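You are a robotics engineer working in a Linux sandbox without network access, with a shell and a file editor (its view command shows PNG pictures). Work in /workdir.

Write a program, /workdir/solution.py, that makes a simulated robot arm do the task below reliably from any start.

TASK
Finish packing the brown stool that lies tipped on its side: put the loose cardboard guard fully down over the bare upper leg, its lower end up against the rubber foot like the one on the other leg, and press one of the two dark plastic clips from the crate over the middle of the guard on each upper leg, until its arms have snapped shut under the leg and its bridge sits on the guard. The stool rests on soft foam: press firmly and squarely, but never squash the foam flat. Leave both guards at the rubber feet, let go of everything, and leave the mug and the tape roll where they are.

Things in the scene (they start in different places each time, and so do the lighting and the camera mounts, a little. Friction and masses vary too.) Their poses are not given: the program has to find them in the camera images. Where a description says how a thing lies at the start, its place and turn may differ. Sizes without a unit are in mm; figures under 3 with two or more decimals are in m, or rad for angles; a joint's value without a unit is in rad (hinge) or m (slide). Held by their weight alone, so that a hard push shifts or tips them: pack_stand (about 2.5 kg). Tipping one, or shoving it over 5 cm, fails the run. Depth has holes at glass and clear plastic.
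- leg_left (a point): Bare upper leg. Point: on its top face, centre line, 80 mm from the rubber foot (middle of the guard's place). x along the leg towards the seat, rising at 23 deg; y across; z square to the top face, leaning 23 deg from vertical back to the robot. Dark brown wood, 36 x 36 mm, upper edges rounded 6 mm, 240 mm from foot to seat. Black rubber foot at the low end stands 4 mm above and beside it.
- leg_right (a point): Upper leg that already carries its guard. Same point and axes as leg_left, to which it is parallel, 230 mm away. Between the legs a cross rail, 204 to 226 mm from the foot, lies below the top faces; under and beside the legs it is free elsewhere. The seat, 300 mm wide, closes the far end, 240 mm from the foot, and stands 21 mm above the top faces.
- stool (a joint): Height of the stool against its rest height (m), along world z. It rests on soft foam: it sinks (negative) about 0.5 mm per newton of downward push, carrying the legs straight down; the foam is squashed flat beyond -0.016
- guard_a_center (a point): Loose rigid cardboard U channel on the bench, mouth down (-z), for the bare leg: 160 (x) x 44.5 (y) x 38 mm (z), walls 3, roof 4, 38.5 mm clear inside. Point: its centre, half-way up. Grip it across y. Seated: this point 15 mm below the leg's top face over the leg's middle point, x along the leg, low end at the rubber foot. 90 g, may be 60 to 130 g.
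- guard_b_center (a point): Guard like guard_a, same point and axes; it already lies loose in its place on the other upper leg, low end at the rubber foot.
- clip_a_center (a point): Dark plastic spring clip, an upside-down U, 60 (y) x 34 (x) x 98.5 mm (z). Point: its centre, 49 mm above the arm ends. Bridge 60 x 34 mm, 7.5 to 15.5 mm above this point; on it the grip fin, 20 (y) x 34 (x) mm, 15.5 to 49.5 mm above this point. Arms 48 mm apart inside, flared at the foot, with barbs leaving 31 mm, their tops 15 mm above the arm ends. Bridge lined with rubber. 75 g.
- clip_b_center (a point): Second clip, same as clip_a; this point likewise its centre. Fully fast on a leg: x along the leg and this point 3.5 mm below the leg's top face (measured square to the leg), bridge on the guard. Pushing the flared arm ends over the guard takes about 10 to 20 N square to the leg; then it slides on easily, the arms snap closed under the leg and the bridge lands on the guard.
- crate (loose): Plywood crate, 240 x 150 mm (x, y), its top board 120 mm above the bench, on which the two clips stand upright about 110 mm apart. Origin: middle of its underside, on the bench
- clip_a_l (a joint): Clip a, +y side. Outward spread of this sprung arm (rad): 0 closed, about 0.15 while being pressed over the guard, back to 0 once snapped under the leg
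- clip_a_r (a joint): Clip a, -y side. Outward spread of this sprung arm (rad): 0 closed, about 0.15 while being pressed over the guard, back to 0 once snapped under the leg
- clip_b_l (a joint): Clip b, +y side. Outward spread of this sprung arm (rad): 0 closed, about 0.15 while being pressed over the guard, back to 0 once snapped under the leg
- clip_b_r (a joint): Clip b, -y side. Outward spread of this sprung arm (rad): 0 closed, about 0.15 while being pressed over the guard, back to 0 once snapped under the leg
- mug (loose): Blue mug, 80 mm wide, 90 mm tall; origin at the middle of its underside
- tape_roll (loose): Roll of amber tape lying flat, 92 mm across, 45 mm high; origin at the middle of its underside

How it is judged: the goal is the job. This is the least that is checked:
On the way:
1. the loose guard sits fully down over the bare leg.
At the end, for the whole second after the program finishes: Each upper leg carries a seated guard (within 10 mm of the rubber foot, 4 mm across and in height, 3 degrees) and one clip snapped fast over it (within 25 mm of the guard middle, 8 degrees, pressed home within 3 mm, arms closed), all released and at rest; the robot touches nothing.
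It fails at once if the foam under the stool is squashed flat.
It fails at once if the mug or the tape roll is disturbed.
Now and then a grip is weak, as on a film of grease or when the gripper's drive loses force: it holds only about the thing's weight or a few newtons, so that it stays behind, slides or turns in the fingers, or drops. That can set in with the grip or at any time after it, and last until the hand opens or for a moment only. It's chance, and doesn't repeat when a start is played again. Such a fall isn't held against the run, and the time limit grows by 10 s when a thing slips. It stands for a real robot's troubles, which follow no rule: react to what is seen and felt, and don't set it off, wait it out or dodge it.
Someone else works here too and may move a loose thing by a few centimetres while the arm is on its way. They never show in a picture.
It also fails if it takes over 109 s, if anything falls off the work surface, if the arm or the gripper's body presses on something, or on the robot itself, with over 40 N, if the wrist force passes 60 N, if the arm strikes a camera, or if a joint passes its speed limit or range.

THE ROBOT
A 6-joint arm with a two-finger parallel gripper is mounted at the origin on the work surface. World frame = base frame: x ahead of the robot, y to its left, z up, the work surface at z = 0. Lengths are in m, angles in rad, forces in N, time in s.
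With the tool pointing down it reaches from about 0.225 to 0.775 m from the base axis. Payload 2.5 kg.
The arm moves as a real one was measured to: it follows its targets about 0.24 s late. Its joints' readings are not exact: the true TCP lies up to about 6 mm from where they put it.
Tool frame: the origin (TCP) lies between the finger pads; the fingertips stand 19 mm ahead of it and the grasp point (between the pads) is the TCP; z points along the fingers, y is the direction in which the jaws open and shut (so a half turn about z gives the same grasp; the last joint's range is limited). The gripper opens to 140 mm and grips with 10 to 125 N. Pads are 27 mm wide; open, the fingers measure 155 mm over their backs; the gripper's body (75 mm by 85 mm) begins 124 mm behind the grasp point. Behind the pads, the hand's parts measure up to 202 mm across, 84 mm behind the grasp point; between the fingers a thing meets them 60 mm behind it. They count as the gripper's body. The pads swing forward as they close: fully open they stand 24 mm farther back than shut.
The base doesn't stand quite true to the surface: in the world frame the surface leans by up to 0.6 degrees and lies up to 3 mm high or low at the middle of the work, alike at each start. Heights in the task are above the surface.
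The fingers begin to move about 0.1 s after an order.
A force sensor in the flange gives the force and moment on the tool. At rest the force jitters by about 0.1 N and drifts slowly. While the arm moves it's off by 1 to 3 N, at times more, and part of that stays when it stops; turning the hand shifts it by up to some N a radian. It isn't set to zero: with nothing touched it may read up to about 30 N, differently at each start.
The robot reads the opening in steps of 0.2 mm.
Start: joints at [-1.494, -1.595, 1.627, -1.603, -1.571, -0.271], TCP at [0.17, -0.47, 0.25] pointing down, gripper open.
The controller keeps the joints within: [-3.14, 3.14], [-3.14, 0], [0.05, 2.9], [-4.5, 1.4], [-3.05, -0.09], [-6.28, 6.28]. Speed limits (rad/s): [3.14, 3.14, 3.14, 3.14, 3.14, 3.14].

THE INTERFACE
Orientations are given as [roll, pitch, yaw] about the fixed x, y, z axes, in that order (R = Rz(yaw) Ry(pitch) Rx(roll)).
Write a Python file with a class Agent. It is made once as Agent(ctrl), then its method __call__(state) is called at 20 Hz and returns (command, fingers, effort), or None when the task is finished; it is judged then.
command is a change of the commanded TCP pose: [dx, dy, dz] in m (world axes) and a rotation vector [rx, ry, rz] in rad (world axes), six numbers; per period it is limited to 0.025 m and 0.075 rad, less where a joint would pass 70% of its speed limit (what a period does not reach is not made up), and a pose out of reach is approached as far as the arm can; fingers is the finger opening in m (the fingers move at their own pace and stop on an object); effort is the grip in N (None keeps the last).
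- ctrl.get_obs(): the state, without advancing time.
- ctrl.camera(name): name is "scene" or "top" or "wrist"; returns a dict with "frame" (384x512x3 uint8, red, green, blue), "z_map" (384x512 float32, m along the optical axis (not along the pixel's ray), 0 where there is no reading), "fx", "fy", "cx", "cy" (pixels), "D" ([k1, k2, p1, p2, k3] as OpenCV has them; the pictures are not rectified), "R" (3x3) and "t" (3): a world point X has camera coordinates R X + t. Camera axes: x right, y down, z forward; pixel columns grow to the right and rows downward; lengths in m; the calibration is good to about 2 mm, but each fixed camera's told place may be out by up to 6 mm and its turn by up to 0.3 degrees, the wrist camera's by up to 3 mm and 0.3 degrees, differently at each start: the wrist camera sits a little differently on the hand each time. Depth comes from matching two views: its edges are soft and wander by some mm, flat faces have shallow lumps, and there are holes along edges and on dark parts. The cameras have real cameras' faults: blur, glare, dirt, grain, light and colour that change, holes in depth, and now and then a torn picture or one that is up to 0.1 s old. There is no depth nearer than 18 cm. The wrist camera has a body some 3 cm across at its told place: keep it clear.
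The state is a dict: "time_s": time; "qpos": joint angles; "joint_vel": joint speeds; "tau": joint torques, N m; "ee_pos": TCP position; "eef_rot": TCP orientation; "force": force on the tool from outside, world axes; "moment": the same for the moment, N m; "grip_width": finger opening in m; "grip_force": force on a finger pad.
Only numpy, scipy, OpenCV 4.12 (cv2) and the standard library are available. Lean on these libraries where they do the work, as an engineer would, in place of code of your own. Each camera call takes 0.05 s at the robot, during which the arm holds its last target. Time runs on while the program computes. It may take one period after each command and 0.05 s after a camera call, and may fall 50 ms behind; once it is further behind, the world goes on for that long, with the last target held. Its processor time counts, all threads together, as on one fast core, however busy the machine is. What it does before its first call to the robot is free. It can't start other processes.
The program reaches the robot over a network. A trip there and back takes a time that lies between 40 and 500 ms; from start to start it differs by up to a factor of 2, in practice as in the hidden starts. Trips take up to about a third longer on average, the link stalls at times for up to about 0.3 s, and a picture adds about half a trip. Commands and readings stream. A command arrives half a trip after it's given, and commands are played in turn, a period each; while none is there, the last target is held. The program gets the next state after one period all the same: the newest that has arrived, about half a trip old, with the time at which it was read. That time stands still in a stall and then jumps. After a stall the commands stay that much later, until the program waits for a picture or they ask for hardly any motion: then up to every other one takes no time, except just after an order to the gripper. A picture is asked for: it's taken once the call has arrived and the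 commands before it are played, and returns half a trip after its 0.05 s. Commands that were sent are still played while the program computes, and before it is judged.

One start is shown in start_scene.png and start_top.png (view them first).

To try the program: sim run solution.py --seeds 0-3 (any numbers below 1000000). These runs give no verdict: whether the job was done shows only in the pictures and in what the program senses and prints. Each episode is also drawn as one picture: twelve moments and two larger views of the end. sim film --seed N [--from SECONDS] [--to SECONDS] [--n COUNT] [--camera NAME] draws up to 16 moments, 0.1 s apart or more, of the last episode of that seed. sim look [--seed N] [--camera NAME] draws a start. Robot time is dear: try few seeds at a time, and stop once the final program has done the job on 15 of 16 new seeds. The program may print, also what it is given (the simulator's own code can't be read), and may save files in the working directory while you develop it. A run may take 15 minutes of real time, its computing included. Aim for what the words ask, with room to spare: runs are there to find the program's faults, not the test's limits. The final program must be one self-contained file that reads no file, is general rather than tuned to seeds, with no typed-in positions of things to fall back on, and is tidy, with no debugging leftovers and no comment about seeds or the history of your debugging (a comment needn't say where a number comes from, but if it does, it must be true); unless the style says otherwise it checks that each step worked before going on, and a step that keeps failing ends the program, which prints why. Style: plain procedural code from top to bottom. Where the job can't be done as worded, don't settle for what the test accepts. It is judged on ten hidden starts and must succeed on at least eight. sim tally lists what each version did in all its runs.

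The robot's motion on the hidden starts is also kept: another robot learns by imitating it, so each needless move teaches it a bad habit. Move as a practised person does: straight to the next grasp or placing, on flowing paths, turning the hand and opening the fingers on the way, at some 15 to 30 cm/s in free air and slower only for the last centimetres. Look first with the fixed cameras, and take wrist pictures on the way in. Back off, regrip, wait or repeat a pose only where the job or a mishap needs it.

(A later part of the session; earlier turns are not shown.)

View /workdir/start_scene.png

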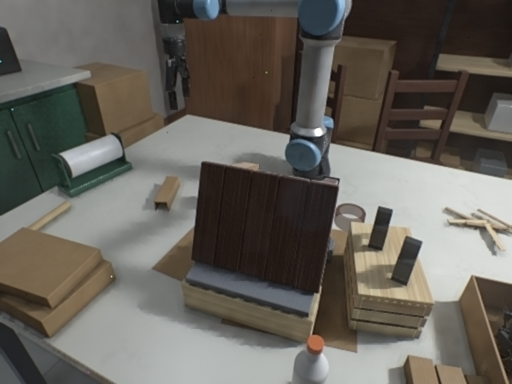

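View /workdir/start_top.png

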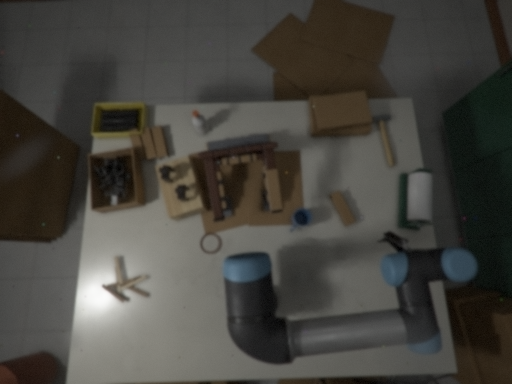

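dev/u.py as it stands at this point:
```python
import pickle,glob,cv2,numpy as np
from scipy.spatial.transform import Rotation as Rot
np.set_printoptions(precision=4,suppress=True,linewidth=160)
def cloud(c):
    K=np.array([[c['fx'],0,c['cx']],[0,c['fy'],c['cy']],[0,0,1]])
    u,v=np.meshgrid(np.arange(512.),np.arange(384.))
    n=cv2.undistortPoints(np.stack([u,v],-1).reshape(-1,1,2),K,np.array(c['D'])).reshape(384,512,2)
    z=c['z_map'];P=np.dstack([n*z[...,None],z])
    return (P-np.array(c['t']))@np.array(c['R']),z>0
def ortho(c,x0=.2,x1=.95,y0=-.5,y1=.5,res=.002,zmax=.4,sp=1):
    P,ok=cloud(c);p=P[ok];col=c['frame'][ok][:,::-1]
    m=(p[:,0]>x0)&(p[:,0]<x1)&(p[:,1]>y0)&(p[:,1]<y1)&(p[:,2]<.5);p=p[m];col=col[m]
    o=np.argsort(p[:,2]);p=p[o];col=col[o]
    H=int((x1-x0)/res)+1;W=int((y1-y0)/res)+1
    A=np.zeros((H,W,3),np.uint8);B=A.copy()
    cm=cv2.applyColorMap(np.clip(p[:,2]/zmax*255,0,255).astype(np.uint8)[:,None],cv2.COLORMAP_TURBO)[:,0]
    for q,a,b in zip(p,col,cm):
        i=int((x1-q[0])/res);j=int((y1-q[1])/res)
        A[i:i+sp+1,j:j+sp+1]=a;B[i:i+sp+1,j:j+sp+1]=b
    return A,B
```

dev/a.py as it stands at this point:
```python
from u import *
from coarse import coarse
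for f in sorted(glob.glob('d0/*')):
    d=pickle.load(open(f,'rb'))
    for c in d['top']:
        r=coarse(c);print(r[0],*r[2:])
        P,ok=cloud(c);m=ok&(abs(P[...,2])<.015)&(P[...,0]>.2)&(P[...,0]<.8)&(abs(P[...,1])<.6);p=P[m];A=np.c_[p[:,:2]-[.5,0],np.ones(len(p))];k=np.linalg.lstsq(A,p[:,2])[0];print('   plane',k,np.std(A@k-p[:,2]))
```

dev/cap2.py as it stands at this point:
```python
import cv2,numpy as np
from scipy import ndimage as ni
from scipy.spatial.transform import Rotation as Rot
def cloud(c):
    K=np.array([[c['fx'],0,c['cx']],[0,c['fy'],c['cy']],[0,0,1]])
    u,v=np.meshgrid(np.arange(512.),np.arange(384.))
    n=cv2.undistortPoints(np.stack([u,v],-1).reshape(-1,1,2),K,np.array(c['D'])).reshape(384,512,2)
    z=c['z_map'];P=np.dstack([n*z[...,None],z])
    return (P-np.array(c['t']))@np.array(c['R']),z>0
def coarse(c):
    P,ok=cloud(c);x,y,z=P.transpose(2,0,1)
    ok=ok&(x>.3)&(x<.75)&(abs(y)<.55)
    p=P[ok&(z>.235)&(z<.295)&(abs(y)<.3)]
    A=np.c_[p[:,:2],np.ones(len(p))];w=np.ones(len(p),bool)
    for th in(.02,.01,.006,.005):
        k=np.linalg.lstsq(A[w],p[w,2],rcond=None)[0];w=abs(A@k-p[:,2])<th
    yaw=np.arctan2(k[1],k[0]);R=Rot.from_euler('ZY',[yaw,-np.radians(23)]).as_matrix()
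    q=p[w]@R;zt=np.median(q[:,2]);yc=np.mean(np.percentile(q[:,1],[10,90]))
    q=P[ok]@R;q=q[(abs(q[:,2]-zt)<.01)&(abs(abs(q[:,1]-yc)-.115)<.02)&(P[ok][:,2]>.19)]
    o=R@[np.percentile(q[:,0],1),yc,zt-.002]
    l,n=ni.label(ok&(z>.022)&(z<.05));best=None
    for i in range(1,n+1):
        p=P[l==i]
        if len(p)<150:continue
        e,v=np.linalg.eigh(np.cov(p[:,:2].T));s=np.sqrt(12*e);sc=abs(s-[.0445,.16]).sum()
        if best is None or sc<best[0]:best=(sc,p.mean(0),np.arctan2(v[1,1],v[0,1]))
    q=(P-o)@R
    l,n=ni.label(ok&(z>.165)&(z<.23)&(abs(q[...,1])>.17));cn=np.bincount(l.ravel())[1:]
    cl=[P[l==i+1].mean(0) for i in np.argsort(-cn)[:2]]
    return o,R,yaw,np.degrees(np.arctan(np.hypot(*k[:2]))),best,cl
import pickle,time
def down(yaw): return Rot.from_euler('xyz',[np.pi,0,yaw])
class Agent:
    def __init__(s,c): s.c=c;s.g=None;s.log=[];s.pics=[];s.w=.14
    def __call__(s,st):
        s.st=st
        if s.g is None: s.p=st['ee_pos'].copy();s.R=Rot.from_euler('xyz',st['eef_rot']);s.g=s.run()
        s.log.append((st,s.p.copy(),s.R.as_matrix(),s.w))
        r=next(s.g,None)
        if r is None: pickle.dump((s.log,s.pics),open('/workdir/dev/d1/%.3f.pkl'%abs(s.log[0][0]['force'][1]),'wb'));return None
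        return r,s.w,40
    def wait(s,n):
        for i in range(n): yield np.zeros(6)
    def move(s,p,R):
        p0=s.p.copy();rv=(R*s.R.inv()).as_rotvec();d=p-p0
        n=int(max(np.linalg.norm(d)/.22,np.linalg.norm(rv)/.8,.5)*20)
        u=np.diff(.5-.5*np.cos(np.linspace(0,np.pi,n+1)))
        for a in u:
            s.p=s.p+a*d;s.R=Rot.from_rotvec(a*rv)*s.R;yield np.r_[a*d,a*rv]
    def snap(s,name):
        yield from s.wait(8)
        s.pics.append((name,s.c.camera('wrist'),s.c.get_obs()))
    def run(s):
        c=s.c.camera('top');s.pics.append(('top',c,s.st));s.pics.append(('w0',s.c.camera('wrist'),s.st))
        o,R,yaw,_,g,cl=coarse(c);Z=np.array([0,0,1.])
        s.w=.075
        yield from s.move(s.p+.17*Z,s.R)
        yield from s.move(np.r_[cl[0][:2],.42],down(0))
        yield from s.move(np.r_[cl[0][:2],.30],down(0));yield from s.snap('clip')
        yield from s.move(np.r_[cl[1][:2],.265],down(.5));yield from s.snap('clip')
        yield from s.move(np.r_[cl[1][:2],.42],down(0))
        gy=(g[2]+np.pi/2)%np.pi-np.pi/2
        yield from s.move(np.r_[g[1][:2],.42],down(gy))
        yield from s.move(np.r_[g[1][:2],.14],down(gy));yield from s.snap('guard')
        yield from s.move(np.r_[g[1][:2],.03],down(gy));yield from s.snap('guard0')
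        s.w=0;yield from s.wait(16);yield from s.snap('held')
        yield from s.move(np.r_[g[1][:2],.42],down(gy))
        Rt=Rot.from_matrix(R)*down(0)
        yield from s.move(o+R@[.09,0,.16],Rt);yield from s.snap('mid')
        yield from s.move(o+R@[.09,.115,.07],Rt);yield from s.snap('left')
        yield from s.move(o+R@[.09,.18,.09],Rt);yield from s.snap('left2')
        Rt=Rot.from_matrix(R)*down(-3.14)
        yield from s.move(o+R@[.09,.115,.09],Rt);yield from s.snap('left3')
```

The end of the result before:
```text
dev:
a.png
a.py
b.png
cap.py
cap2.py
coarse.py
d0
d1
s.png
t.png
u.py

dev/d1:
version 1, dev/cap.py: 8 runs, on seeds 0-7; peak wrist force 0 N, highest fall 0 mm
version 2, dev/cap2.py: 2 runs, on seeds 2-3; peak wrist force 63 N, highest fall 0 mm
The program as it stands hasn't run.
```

```bash
cd /workdir/dev; python3 - <<'E'
s=open('cap2.py').read()
s=s.replace("""        s.pics.append((name,s.c.camera('wrist'),s.c.get_obs()))
""","""        s.pics.append((name,s.c.camera('wrist'),s.c.get_obs()))
        pickle.dump((s.log,s.pics),open('/workdir/dev/d1/%.3f.pkl'%abs(s.log[0][0]['force'][1]),'wb'))
""")
s=s.replace("""yield from s.move(np.r_[g[1][:2],.14],down(gy));yield from s.snap('guard')
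""","""yield from s.move(np.r_[g[1][:2],.11],down(gy));yield from s.snap('guard')
        P,ok=cloud(s.pics[-1][1]);l,n=ni.label(ok&(abs(P[...,2]-.037)<.01));p=P[(l>0)&(np.linalg.norm(P-g[1],axis=2)<.12)]
        Rg=Rot.from_euler('z',gy).as_matrix();q=p@Rg;g=(0,Rg@np.percentile(q,[2,98],axis=0).mean(0))
        yield from s.move(np.r_[g[1][:2],.075],down(gy));yield from s.snap('guard')
""")
open('cap2.py','w').write(s)
E
cd ..; sim run dev/cap2.py --seeds 3-4; cd dev; cat > a.py <<'E'
from u import *
for k,f in enumerate(sorted(glob.glob('d1/*'))):
    log,pics=pickle.load(open(f,'rb'));T=[]
    for n,c,st in pics[1:]:
        z=cv2.applyColorMap(np.clip((c['z_map']-.15)/.3*255,0,255).astype(np.uint8),cv2.COLORMAP_TURBO);z[c['z_map']==0]=0
        T.append(np.hstack([c['frame'][...,::-1],z]));print(n,st['time_s'],st['grip_width'],st['grip_force'],st['force'])
    if len(T)%2:T.append(T[0]*0)
    cv2.imwrite('ab'[k]+'.png',np.vstack([np.hstack(T[i:i+2]) for i in range(0,len(T),2)]))
E
python3 a.py
```

View /workdir/dev/a.png

View /workdir/dev/b.png

```text
seed 3: ran (28.45 s, 0.05 s of it while the program computed)
  peaks (forces smoothed over 0.04 s; joint_speed as a share of its limit): {'wrist_N': 6.66, 'joint_speed': 0.41}; upsets: ['guard_a was moved 25 mm at 11.6 s']
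seed 4: ran (27.52 s, 0.05 s of it while the program computed)
  peaks (forces smoothed over 0.04 s; joint_speed as a share of its limit): {'wrist_N': 6.47, 'joint_speed': 0.41}
seed 3 drawn, picture: /workdir/pics/film_12_3.png
seed 4 drawn, picture: /workdir/pics/film_12_4.png
2 run
w0 0.0 0.140008 0.0 [2.4552 0.3952 1.0205]
clip 5.7083 0.074992 0.0 [0.6001 0.6817 1.0469]
clip 6.9583 0.074992 0.0 [-1.5778 -0.3458  0.1582]
guard 12.625 0.074992 0.0 [ 1.0328  0.3269 -0.3229]
guard 13.8417 0.074992 0.0 [0.7634 0.3041 0.6852]
guard0 14.9333 0.074992 0.0 [0.6431 0.3384 0.5627]
held 16.425 0.043000000000000003 39.68908131122589 [0.9659 0.409  2.403 ]
mid 20.125 0.043000000000000003 39.43858444690704 [-0.2198 -0.0445 -1.8489]
left 21.425 0.043000000000000003 39.450808614492416 [ 0.8321 -0.7495 -1.1656]
left2 22.5583 0.043000000000000003 39.45200800895691 [-0.1396 -0.0847 -1.2808]
left3 27.0917 0.043000000000000003 39.51677665114403 [ 1.8538 -3.1781 -0.6603]
w0 0.0 0.140008 0.0 [-6.5698 -0.918  -1.7754]
clip 4.3833 0.074992 0.0 [-0.146  -3.1274 -1.5979]
clip 5.675 0.074992 0.0 [ 2.1502 -1.7391 -1.5993]
guard 11.0833 0.074992 0.0 [ 3.6692  1.1252 -1.0217]
guard 12.35 0.074992 0.0 [ 3.9928  1.2844 -1.14  ]
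guard0 13.5417 0.074992 0.0 [ 3.4938  0.9201 -1.9053]
held 15.0333 0.044032 11.448904573917389 [ 3.849   1.1281 -0.6181]
mid 18.9167 0.044032 11.292558386921883 [-2.325  -2.6258 -2.22  ]
left 20.275 0.044032 11.396170556545258 [-2.2013 -2.5632 -1.683 ]
left2 21.4833 0.044032 11.409520357847214 [-2.1873 -2.0385 -2.3494]
left3 26.1333 0.044032 11.431209817528725 [-2.6586  9.1719 -2.9354]
```

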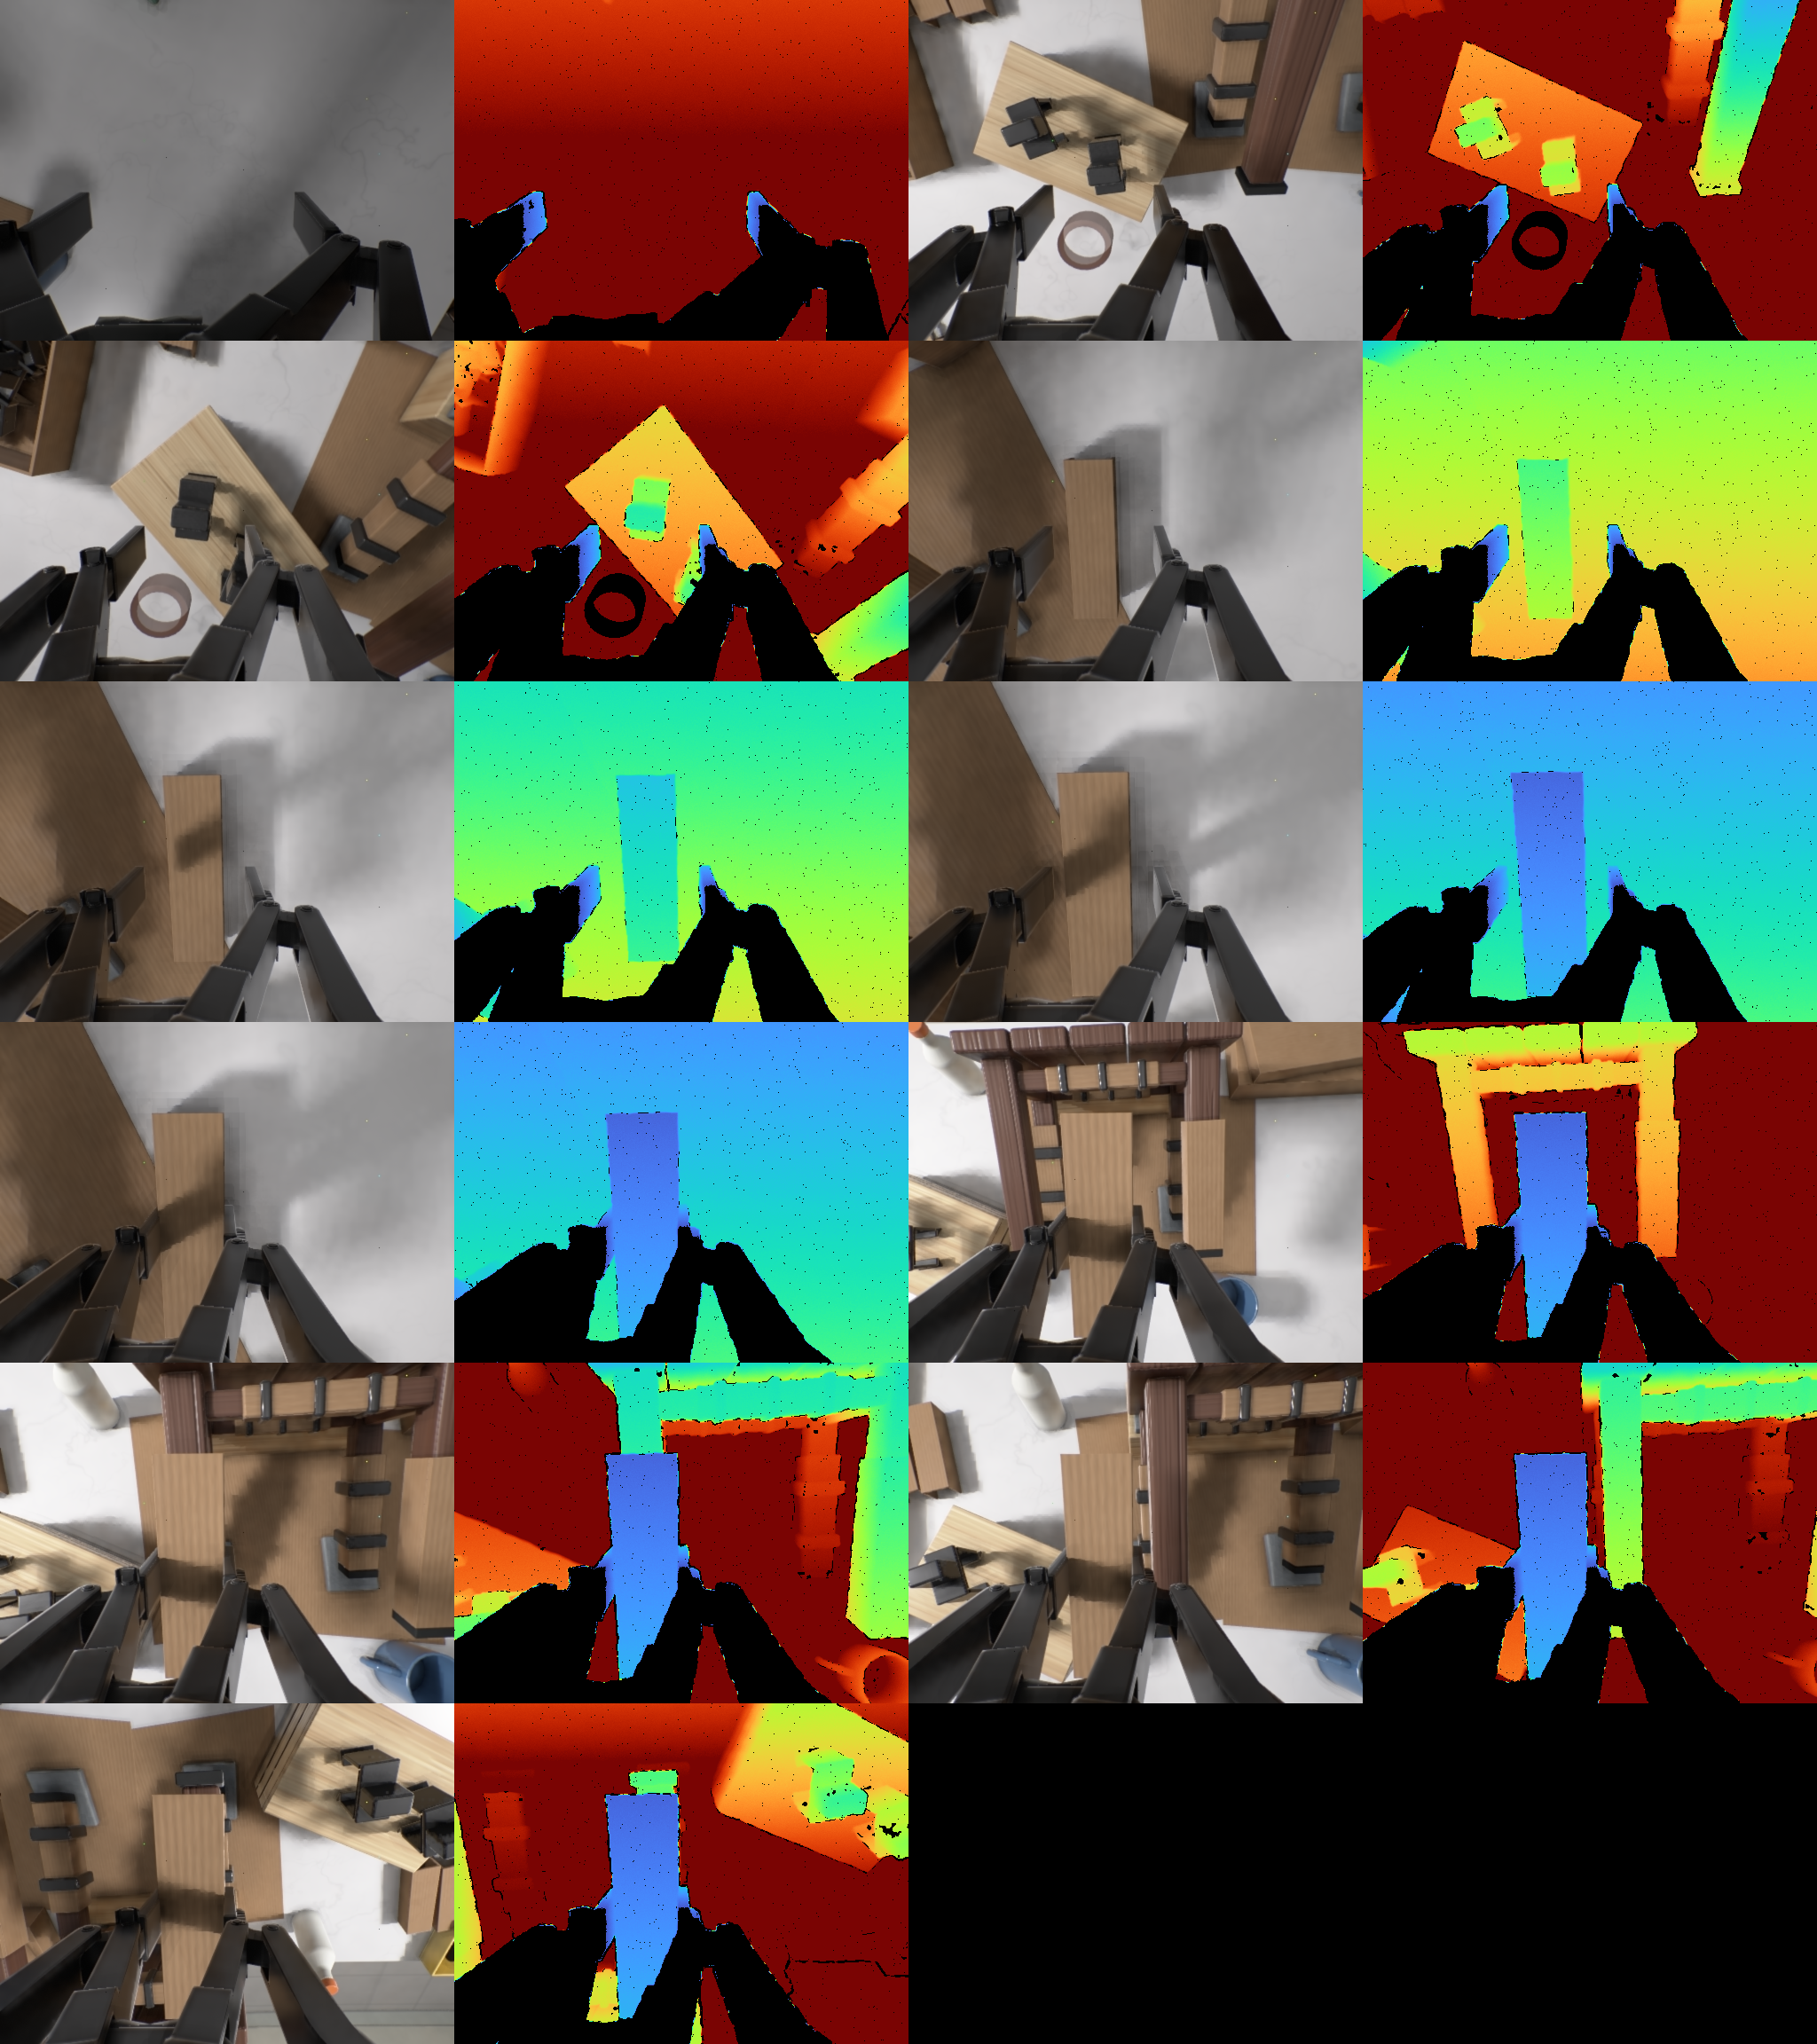

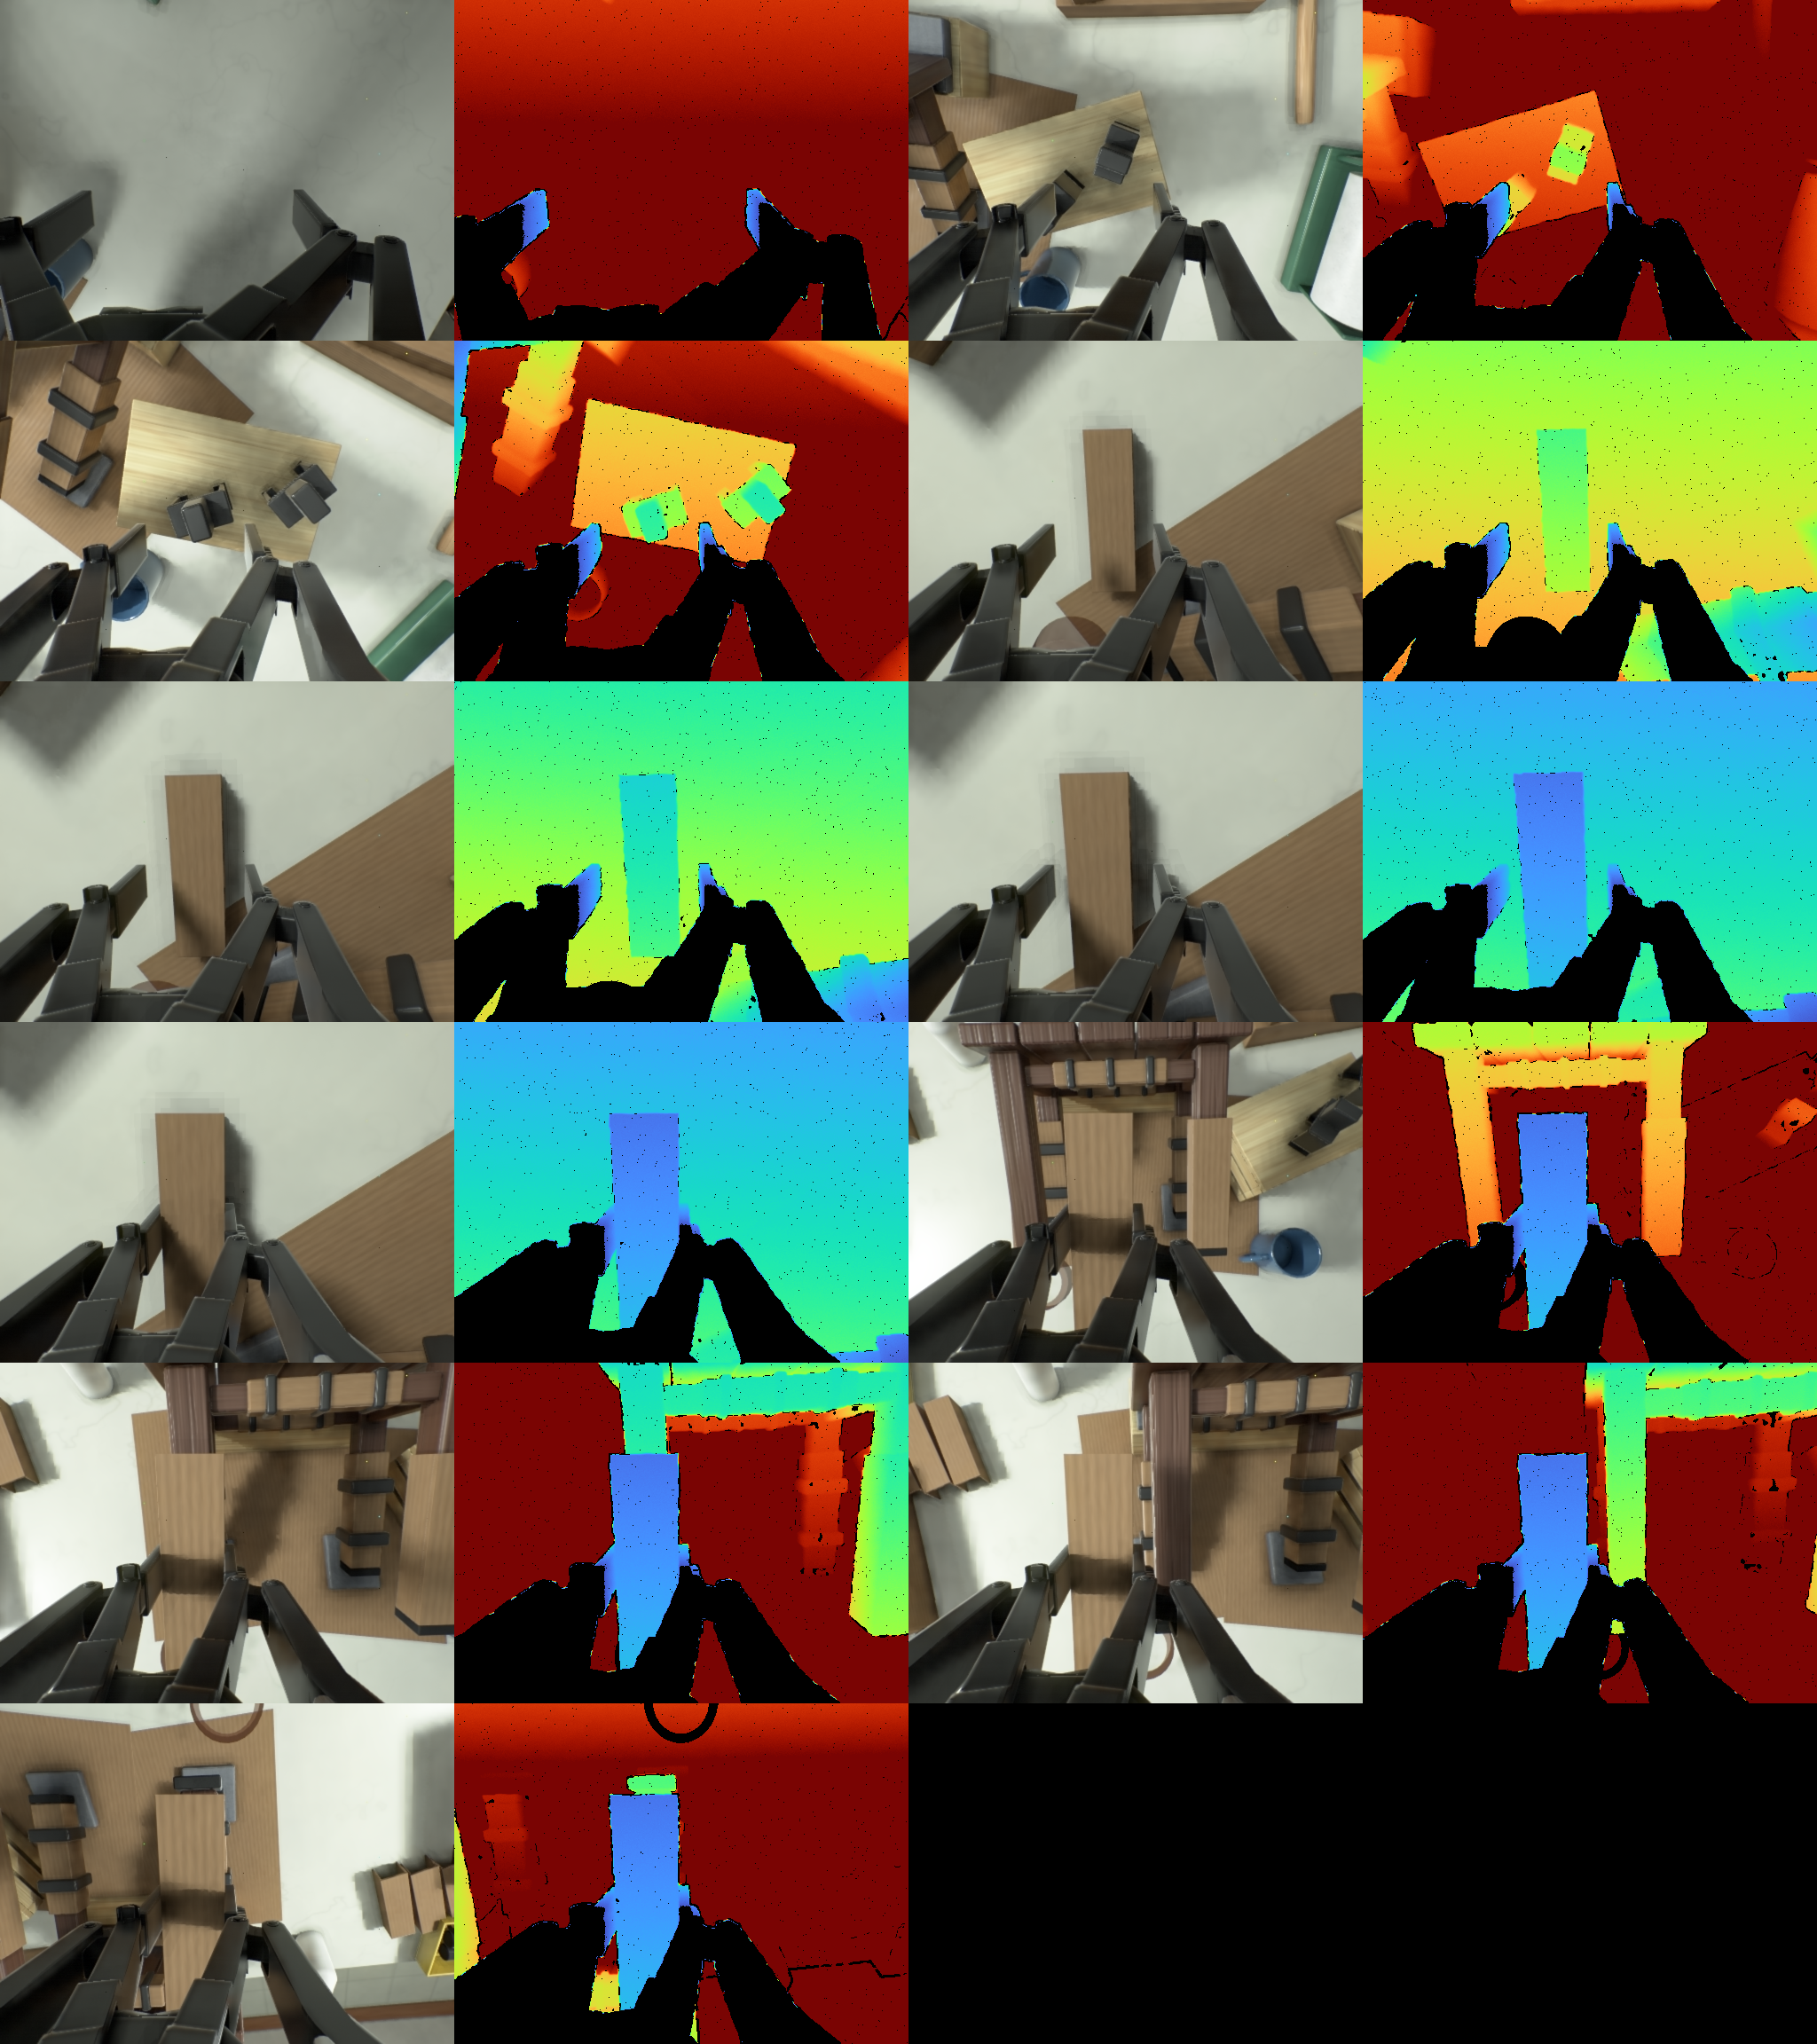

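```bash
cd /workdir/dev; cat > a.py <<'E'
from u import *
for k,f in enumerate(sorted(glob.glob('d1/*'))):
    log,pics=pickle.load(open(f,'rb'))
    i0=[i for i,l in enumerate(log) if l[3]==0][0]
    for st,p,R,w in log[i0-20:i0+45]: print(st['time_s'],(st['ee_pos']-p)*1e3,'%.4f %.4f %.1f'%(p[2],st['grip_width'],st['grip_force']),st['force'])
    for n,c,st in pics[1:]:
        R=np.array(c['R']);C=-R.T@c['t'];Rt=Rot.from_euler('xyz',st['eef_rot']).as_matrix()
        l=min(log,key=lambda l:abs(l[0]['time_s']-st['time_s']+.25))
        print(n,1e3*Rt.T@(C-st['ee_pos']),(st['ee_pos']-l[1])*1e3,st['qpos'])
    print([round(l[0]['grip_width'],3) for l in log[:25]])
E
python3 a.py
```

```text
13.5417 [ 1.2799 -2.7455  3.9313] 0.0750 0.0750 0.0 [ 0.571   0.9115 -0.6019]
13.5917 [ 0.8735 -1.8638  2.6757] 0.0750 0.0750 0.0 [ 1.2875 -0.2778 -1.6658]
13.9 [ 0.069  -0.1574  1.3214] 0.0739 0.0750 0.0 [0.4687 0.4883 0.5922]
13.9417 [ 0.0504 -0.1105  4.4552] 0.0707 0.0750 0.0 [0.5699 0.5275 0.7172]
13.9917 [ 0.0308 -0.0727  9.3795] 0.0657 0.0750 0.0 [0.8734 0.3168 1.0394]
14.0417 [ 0.0259 -0.0483 15.6056] 0.0595 0.0750 0.0 [0.8824 0.471  0.7184]
14.0917 [ 0.0323 -0.0541 22.4149] 0.0525 0.0750 0.0 [0.3856 0.785  0.679 ]
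14.1417 [ 0.0728 -0.0707 28.8083] 0.0455 0.0750 0.0 [0.1887 0.5744 1.1347]
14.2 [ 0.128  -0.1107 33.4084] 0.0393 0.0750 0.0 [1.2752 0.8949 0.7032]
14.2417 [ 0.1121 -0.0963 36.257 ] 0.0343 0.0750 0.0 [0.4286 0.3373 0.1155]
14.3 [ 0.1864 -0.1583 35.3226] 0.0311 0.0750 0.0 [1.2019 0.9221 1.0212]
14.35 [ 0.2099 -0.1748 31.8309] 0.0300 0.0750 0.0 [1.5518 0.3748 0.3595]
14.3917 [ 0.205  -0.1803 27.5018] 0.0300 0.0750 0.0 [ 0.7376 -0.1768  1.203 ]
14.45 [ 0.1687 -0.1475 21.1972] 0.0300 0.0750 0.0 [ 0.3157  1.3999 -0.3005]
14.4917 [ 0.1211 -0.1144 16.9185] 0.0300 0.0750 0.0 [ 0.9223  1.469  -0.3779]
14.55 [ 0.0535 -0.0532 11.7008] 0.0300 0.0750 0.0 [ 0.2102  0.3497 -0.5357]
14.5917 [-0.0014 -0.0136  8.7135] 0.0300 0.0750 0.0 [0.3771 0.6239 0.1275]
14.6333 [-0.0223  0.0053  6.4059] 0.0300 0.0750 0.0 [-0.1396  0.3566 -0.7523]
14.6917 [-0.0133 -0.0028  4.1238] 0.0300 0.0750 0.0 [ 0.5946  1.3192 -0.3915]
14.75 [-0.0319  0.024   2.5854] 0.0300 0.0750 0.0 [0.4593 1.099  0.0054]
14.9333 [-0.012   0.006   0.5868] 0.0300 0.0750 0.0 [0.6431 0.3384 0.5627]
14.9333 [-0.012   0.006   0.5868] 0.0300 0.0750 0.0 [0.6431 0.3384 0.5627]
14.9333 [-0.012   0.006   0.5868] 0.0300 0.0750 0.0 [0.6431 0.3384 0.5627]
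15.1667 [-0.0022 -0.0029  0.0867] 0.0300 0.0750 0.0 [0.533  0.3961 0.349 ]
15.225 [-0.004  -0.0013  0.0517] 0.0300 0.0750 0.0 [0.4499 0.1563 0.6213]
15.2667 [-0.0069  0.0014  0.0299] 0.0300 0.0750 0.0 [0.5061 0.0231 0.5966]
15.3083 [ 0.0032 -0.0025  0.026 ] 0.0300 0.0750 0.0 [0.4429 0.2104 0.2427]
15.3667 [ 0.0018 -0.0064  0.0232] 0.0300 0.0650 0.0 [ 0.6802 -0.1243  0.6638]
15.425 [-0.0058  0.0004  0.0064] 0.0300 0.0506 0.0 [0.7759 0.2935 0.359 ]
15.4667 [ 0.0898 -0.1234  0.2123] 0.0300 0.0430 39.5 [ 1.8291 -1.4774  2.8386]
15.5167 [ 0.1579 -0.1693  0.3027] 0.0300 0.0430 39.7 [1.296  0.616  3.1984]
15.5583 [ 0.1562 -0.1725  0.3061] 0.0300 0.0430 39.7 [1.3263 0.6282 2.8139]
15.625 [ 0.1603 -0.1714  0.3073] 0.0300 0.0430 39.7 [1.2911 0.5582 2.8862]
15.6583 [ 0.1591 -0.1751  0.3073] 0.0300 0.0430 39.7 [1.1667 0.1989 2.917 ]
15.7167 [ 0.1565 -0.178   0.3073] 0.0300 0.0430 39.7 [1.1392 0.332  2.5788]
15.7667 [ 0.1603 -0.1714  0.3073] 0.0300 0.0430 39.7 [1.387  0.7868 2.8362]
15.825 [ 0.1591 -0.1751  0.3073] 0.0300 0.0430 39.7 [1.3608 0.2787 2.8683]
15.875 [ 0.1591 -0.1751  0.3073] 0.0300 0.0430 39.7 [1.2223 0.4314 2.5215]
15.9167 [ 0.1629 -0.1685  0.3073] 0.0300 0.0430 39.7 [1.1714 0.598  2.6148]
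15.95 [ 0.1565 -0.178   0.3073] 0.0300 0.0430 39.7 [1.0592 0.6418 2.8229]
16.0 [ 0.1591 -0.1751  0.3073] 0.0300 0.0430 39.7 [1.3087 0.477  2.7374]
16.0667 [ 0.1565 -0.178   0.3073] 0.0300 0.0430 39.7 [1.0153 0.8137 2.6476]
16.125 [ 0.1565 -0.178   0.3073] 0.0300 0.0430 39.7 [1.5499 0.455  2.7285]
16.1667 [ 0.1565 -0.178   0.3073] 0.0300 0.0430 39.7 [1.2786 0.7557 2.783 ]
16.4833 [ 0.1565 -0.178  -0.4777] 0.0308 0.0430 39.7 [1.4322 0.7055 2.9611]
16.525 [ 0.1629 -0.1685 -2.8265] 0.0331 0.0430 39.7 [1.2405 0.6195 2.6776]
16.5833 [ 0.1565 -0.178  -6.72  ] 0.0370 0.0430 39.7 [0.7976 0.6073 2.5774]
16.6333 [  0.1553  -0.177  -12.1137] 0.0424 0.0430 39.6 [1.3744 0.2779 2.015 ]
16.6833 [  0.0659  -0.0855 -18.9305] 0.0493 0.0430 39.4 [ 1.0984  0.2984 -1.1961]
16.7333 [ -0.094    0.0703 -26.8723] 0.0576 0.0430 39.4 [ 0.7136  0.2112 -2.2675]
16.775 [ -0.1504   0.1313 -35.595 ] 0.0672 0.0430 39.4 [ 0.6258 -0.0437 -2.1701]
16.8333 [ -0.1828   0.1506 -44.0547] 0.0782 0.0430 39.4 [ 1.3819  1.3139 -2.7118]
16.8833 [ -0.1774   0.1457 -52.8312] 0.0902 0.0430 39.4 [ 0.7989  0.8168 -2.6486]
16.9167 [ -0.1628   0.1324 -63.1274] 0.1034 0.0430 39.4 [ 0.2639  1.9235 -2.0248]
16.975 [ -0.0972   0.0731 -70.9519] 0.1176 0.0430 39.4 [ 1.1569  0.7099 -1.9357]
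17.025 [ -0.0287   0.0111 -79.4071] 0.1326 0.0430 39.4 [ 1.5554 -0.0583 -1.9044]
17.0833 [  0.0579  -0.0672 -86.0056] 0.1484 0.0430 39.4 [ 1.4716  1.1975 -0.9743]
17.1333 [  0.1652  -0.1643 -93.163 ] 0.1647 0.0430 39.4 [ 1.204   1.1731 -2.7292]
17.175 [   0.2796   -0.2678 -101.4002] 0.1816 0.0430 39.4 [ 1.6165  1.7694 -3.2499]
17.2333 [   0.4648   -0.4255 -105.1708] 0.1988 0.0430 39.4 [ 1.5125  0.0879 -3.0599]
17.2833 [   0.6546   -0.5973 -110.0025] 0.2163 0.0430 39.4 [ 1.5484 -0.1023 -3.054 ]
17.3167 [   0.7696   -0.7013 -118.7718] 0.2337 0.0430 39.4 [ 0.8416 -0.499  -2.8853]
17.375 [   0.9292   -0.8357 -120.1683] 0.2512 0.0430 39.4 [ 1.4946 -0.0096 -2.4552]
17.425 [   1.0884   -0.9798 -122.7558] 0.2684 0.0430 39.4 [-0.1629 -0.2941 -2.4736]
17.4667 [   1.2345   -1.1119 -126.8538] 0.2853 0.0430 39.4 [ 1.0947  0.1928 -2.8931]
w0 [  71.7077   23.4392 -204.3958] [0. 0. 0.] [-1.4943 -1.5945  1.6272 -1.6035 -1.5708 -0.2713]
clip [  71.8163   23.4174 -205.7439] [0.0888 0.0166 1.4558] [ 0.2172 -1.5291  1.4302 -1.4717 -1.5708  0.2172]
clip [  70.8607   24.326  -204.726 ] [-0.3315 -0.6381  0.2644] [ 0.3308 -1.3515  1.32   -1.5393 -1.5708 -0.165 ]
guard [  71.7532   23.4482 -205.1474] [ 0.0116 -0.0186  0.9041] [-0.7521 -1.1679  1.4742 -1.8769 -1.5708 -0.2543]
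guard [  71.9677   23.6229 -204.7934] [ 0.1211 -0.2493  0.3627] [-0.7357 -1.1868  1.5984 -1.9823 -1.5708 -0.238 ]
guard0 [  71.7152   23.4424 -205.1243] [-0.012   0.006   0.5868] [-0.7356 -1.14    1.6569 -2.0876 -1.5708 -0.2378]
held [  71.7061   23.4355 -204.3949] [ 0.1565 -0.178   0.3073] [-0.7356 -1.1397  1.6575 -2.0893 -1.5709 -0.2379]
mid [  72.2113   24.2416 -204.4158] [ 0.1014 -0.5297 -0.014 ] [-0.5033 -1.9405  1.737  -1.725  -1.3872 -0.4535]
left [  71.7946   24.5381 -205.1766] [-0.2513 -0.6803  0.2902] [-0.1554 -1.8452  1.896  -2.0189 -1.5163 -0.129 ]
left2 [  71.7432   24.3038 -204.1294] [ 0.0087 -0.6089 -0.3574] [ 0.0172 -1.8165  1.8308 -1.9859 -1.5835  0.0301]
left3 [  71.7333   23.3836 -204.3949] [-0.0725  0.0207 -0.1693] [-0.1564 -1.8656  1.8645 -1.9671 -1.5159  3.0093]
[0.14, 0.14, 0.14, 0.14, 0.14, 0.132, 0.12, 0.107, 0.095, 0.084, 0.076, 0.075, 0.075, 0.075, 0.075, 0.075, 0.075, 0.075, 0.075, 0.075, 0.075, 0.075, 0.075, 0.075, 0.075]
11.9583 [-0.7276 -0.5796  5.261 ] 0.0750 0.0750 0.0 [ 3.0769  0.7946 -1.3384]
12.0417 [-0.4203 -0.3234  2.7756] 0.0750 0.0750 0.0 [ 3.8362  0.3061 -1.9349]
12.4 [-0.0269 -0.016   1.2508] 0.0739 0.0750 0.0 [ 4.0213  1.1058 -0.947 ]
12.45 [-0.0205 -0.0138  4.3917] 0.0707 0.0750 0.0 [ 3.7251  1.2143 -1.4492]
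12.4917 [-0.0126 -0.0111  9.3452] 0.0657 0.0750 0.0 [ 3.8151  1.2674 -1.4484]
12.55 [-0.0104 -0.0031 15.5891] 0.0595 0.0750 0.0 [ 4.1404  1.3457 -1.4952]
12.6 [ 0.0125 -0.0025 22.4875] 0.0525 0.0750 0.0 [ 3.9668  1.4631 -1.321 ]
12.65 [ 0.0378  0.0133 29.185 ] 0.0455 0.0750 0.0 [ 4.3126  1.6633 -0.5968]
12.675 [ 0.0619  0.0215 35.1527] 0.0393 0.0750 0.0 [ 3.9147  1.4113 -0.7906]
12.75 [ 0.156   0.0608 37.9813] 0.0343 0.0750 0.0 [ 2.8395  0.544  -0.5561]
12.7833 [ 0.1299  0.0519 39.3987] 0.0311 0.0750 0.0 [ 3.5125  0.119  -0.3007]
12.825 [ 0.2054  0.0777 37.7045] 0.0300 0.0750 0.0 [ 3.7688  0.7981 -0.9666]
12.8917 [ 0.2546  0.0945 31.7467] 0.0300 0.0750 0.0 [ 3.956   1.4287 -1.0393]
12.95 [ 0.2375  0.0886 25.691 ] 0.0300 0.0750 0.0 [ 3.2488  0.3333 -1.0782]
12.9917 [ 0.2144  0.0735 21.3064] 0.0300 0.0750 0.0 [ 4.1848  0.4694 -1.7432]
13.0417 [ 0.1665  0.0572 16.2643] 0.0300 0.0750 0.0 [ 3.8392  0.653  -1.7476]
13.0833 [ 0.1126  0.0316 12.5507] 0.0300 0.0750 0.0 [ 3.4519  0.9866 -1.5169]
13.1333 [0.0401 0.0069 8.8865] 0.0300 0.0750 0.0 [ 3.5064  0.6164 -2.0105]
13.1667 [-0.0031 -0.0079  6.9387] 0.0300 0.0750 0.0 [ 3.5297  0.807  -1.5431]
13.2417 [-0.0002 -0.0069  3.9348] 0.0300 0.0750 0.0 [ 3.3058  0.988  -1.4191]
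13.5917 [-0.0049 -0.0013  0.2313] 0.0300 0.0750 0.0 [ 3.3101  1.2878 -1.2595]
13.65 [-0.0054 -0.0014  0.142 ] 0.0300 0.0750 0.0 [ 3.6934  1.1054 -1.4598]
13.6917 [-0.0064 -0.0018  0.0939] 0.0300 0.0750 0.0 [ 3.8129  1.2737 -1.5842]
13.7333 [-0.0033 -0.0007  0.0662] 0.0300 0.0750 0.0 [ 3.6462  1.1934 -1.5029]
13.7917 [-0.0039 -0.0009  0.0374] 0.0300 0.0750 0.0 [ 3.7496  1.1087 -1.6157]
13.8417 [0.0032 0.0015 0.0302] 0.0300 0.0671 0.0 [ 3.9519  0.9025 -1.6605]
13.8917 [-0.003  -0.0006  0.0154] 0.0300 0.0547 0.0 [ 3.9472  1.2587 -1.4282]
13.95 [0.1615 0.0256 0.2033] 0.0300 0.0428 39.5 [5.8924 0.4652 2.1609]
14.0 [0.2693 0.0748 0.3288] 0.0300 0.0428 39.6 [3.5254 1.0893 2.1821]
14.0417 [0.2708 0.0794 0.3329] 0.0300 0.0428 39.6 [3.7008 1.3577 1.9536]
14.1 [0.2746 0.0734 0.3329] 0.0300 0.0428 39.6 [3.2431 0.83   1.7913]
14.1417 [0.2708 0.0794 0.3329] 0.0300 0.0428 39.6 [3.6215 1.0096 1.9556]
14.1917 [0.2746 0.0734 0.3329] 0.0300 0.0428 39.6 [3.8292 0.9978 1.8613]
14.25 [0.2722 0.0726 0.3289] 0.0300 0.0428 39.6 [3.6963 0.8865 1.7771]
14.3 [0.2783 0.0747 0.3341] 0.0300 0.0428 39.6 [3.6039 0.8017 1.6557]
14.35 [0.2783 0.0747 0.3341] 0.0300 0.0428 39.6 [3.8025 0.8451 1.94  ]
14.3917 [0.2783 0.0747 0.3341] 0.0300 0.0428 39.6 [3.0903 1.1012 1.5891]
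14.4333 [0.2783 0.0747 0.3341] 0.0300 0.0428 39.6 [3.4651 0.9836 1.9367]
14.475 [0.2783 0.0747 0.3341] 0.0300 0.0428 39.6 [3.6285 0.8309 2.0287]
14.5167 [0.2783 0.0747 0.3341] 0.0300 0.0428 39.6 [3.3663 0.8982 2.0777]
14.575 [0.2783 0.0747 0.3341] 0.0300 0.0428 39.6 [3.5714 1.0221 1.4721]
14.65 [0.2783 0.0747 0.3341] 0.0300 0.0428 39.6 [3.2967 0.8994 1.899 ]
14.6917 [0.2783 0.0747 0.3341] 0.0300 0.0428 39.6 [3.5103 0.9004 1.6658]
14.7417 [0.2783 0.0747 0.3341] 0.0300 0.0428 39.6 [3.2553 0.8185 1.7878]
15.0917 [ 0.1017  0.0196 -0.6835] 0.0308 0.0440 11.4 [ 3.8844  0.1946 -0.7317]
15.1417 [ 0.1054  0.0209 -3.031 ] 0.0331 0.0440 11.4 [ 4.1516  0.7675 -0.7933]
15.1833 [ 0.1054  0.0209 -6.9245] 0.0370 0.0440 11.4 [ 3.6203  0.3255 -0.6278]
15.2417 [  0.0979   0.0256 -12.3327] 0.0424 0.0440 11.4 [ 3.8872  0.593  -0.9889]
15.2833 [  0.0884   0.0264 -19.1899] 0.0493 0.0440 11.4 [ 4.3514  0.5    -1.3823]
15.325 [ -0.0355  -0.023  -27.4051] 0.0576 0.0440 11.3 [ 3.62    0.4269 -2.9172]
15.3917 [ -0.1509  -0.0583 -36.2342] 0.0672 0.0440 11.3 [ 3.557   0.3429 -2.478 ]
15.4333 [ -0.1862  -0.0703 -45.9143] 0.0782 0.0440 11.3 [ 3.4592  0.5024 -2.8683]
15.4917 [ -0.1963  -0.081  -55.1218] 0.0902 0.0440 11.3 [ 3.5792  0.6039 -3.9202]
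15.5333 [ -0.1897  -0.0787 -65.2865] 0.1034 0.0440 11.3 [ 4.0649  0.1537 -4.2531]
15.5833 [ -0.1468  -0.0641 -74.7025] 0.1176 0.0440 11.3 [ 2.7979  0.7848 -3.6242]
15.6333 [ -0.069   -0.0376 -83.7041] 0.1326 0.0440 11.3 [ 3.2432 -0.2271 -3.4733]
15.6833 [  0.0651   0.0082 -92.3308] 0.1484 0.0440 11.3 [ 3.1387 -0.1703 -3.0419]
15.725 [   0.1939    0.0593 -102.1129] 0.1647 0.0440 11.3 [ 4.1458  0.4562 -3.2146]
15.775 [   0.3088    0.0985 -110.5299] 0.1816 0.0440 11.3 [ 3.0607 -0.0799 -2.8793]
15.8417 [   0.4267    0.1387 -114.9041] 0.1988 0.0440 11.3 [ 2.7693  0.8277 -4.3847]
15.875 [   0.5373    0.1764 -125.0765] 0.2163 0.0440 11.3 [ 4.5728 -0.054  -2.9587]
15.9417 [   0.8207    0.273  -126.4529] 0.2337 0.0440 11.3 [ 3.546   0.4329 -4.2847]
15.975 [   0.9765    0.3334 -135.086 ] 0.2512 0.0440 11.3 [ 3.0718  0.8237 -4.5206]
15.9833 [   1.0204    0.3483 -150.0285] 0.2684 0.0440 11.3 [ 2.9379 -0.3752 -4.7699]
16.0917 [   1.5634    0.5407 -135.1948] 0.2853 0.0440 11.3 [ 3.4733 -0.112  -5.007 ]
w0 [  71.7053   23.4364 -204.3944] [0. 0. 0.] [-1.4943 -1.5945  1.6272 -1.6035 -1.5708 -0.2713]
clip [  71.7601   23.4869 -205.0284] [ 0.0211 -0.0268  0.3476] [-0.7628 -1.1901  1.0167 -1.3973 -1.5708 -0.7628]
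clip [  71.6851   24.7136 -204.8731] [ 0.2965 -0.4181  0.2511] [-0.7274 -1.3994  1.3781 -1.5495 -1.5708 -1.2244]
guard [  71.7446   23.4678 -205.2018] [0.0099 0.003  0.4578] [ 0.3251 -1.3375  1.7058 -1.9391 -1.5708 -0.6336]
guard [  71.6285   23.4175 -204.843 ] [-0.0374 -0.0268  0.2287] [ 0.3286 -1.2909  1.7433 -2.0232 -1.5708 -0.6301]
guard0 [  71.7102   23.4447 -204.9402] [-0.0075 -0.0022  0.3482] [ 0.3286 -1.2383  1.8022 -2.1346 -1.5708 -0.6301]
held [  71.7041   23.4304 -204.4017] [0.1054 0.0209 0.1027] [ 0.3286 -1.238   1.8026 -2.1357 -1.5708 -0.6301]
mid [  72.3766   22.3359 -204.4301] [0.179  0.6002 0.046 ] [-0.2553 -2.1099  1.8478 -1.7072 -1.5319 -0.0934]
left [  71.8391   24.5256 -205.1209] [-0.2961 -0.587   0.2785] [ 0.1149 -1.8971  1.943  -2.0044 -1.6758  0.2509]
left2 [  71.7436   24.4159 -204.095 ] [-0.0626 -0.4576 -0.2683] [ 0.2884 -1.8041  1.8271 -1.9593 -1.7398  0.4139]
left3 [  71.7396   23.3636 -204.3941] [-0.0585  0.0037 -0.1332] [ 0.1227 -1.9136  1.9076 -1.9519 -1.6788  3.3978]
[0.14, 0.14, 0.14, 0.14, 0.14, 0.139, 0.132, 0.124, 0.107, 0.093, 0.08, 0.075, 0.075, 0.075, 0.075, 0.075, 0.075, 0.075, 0.075, 0.075, 0.075, 0.075, 0.075, 0.075, 0.075]
```

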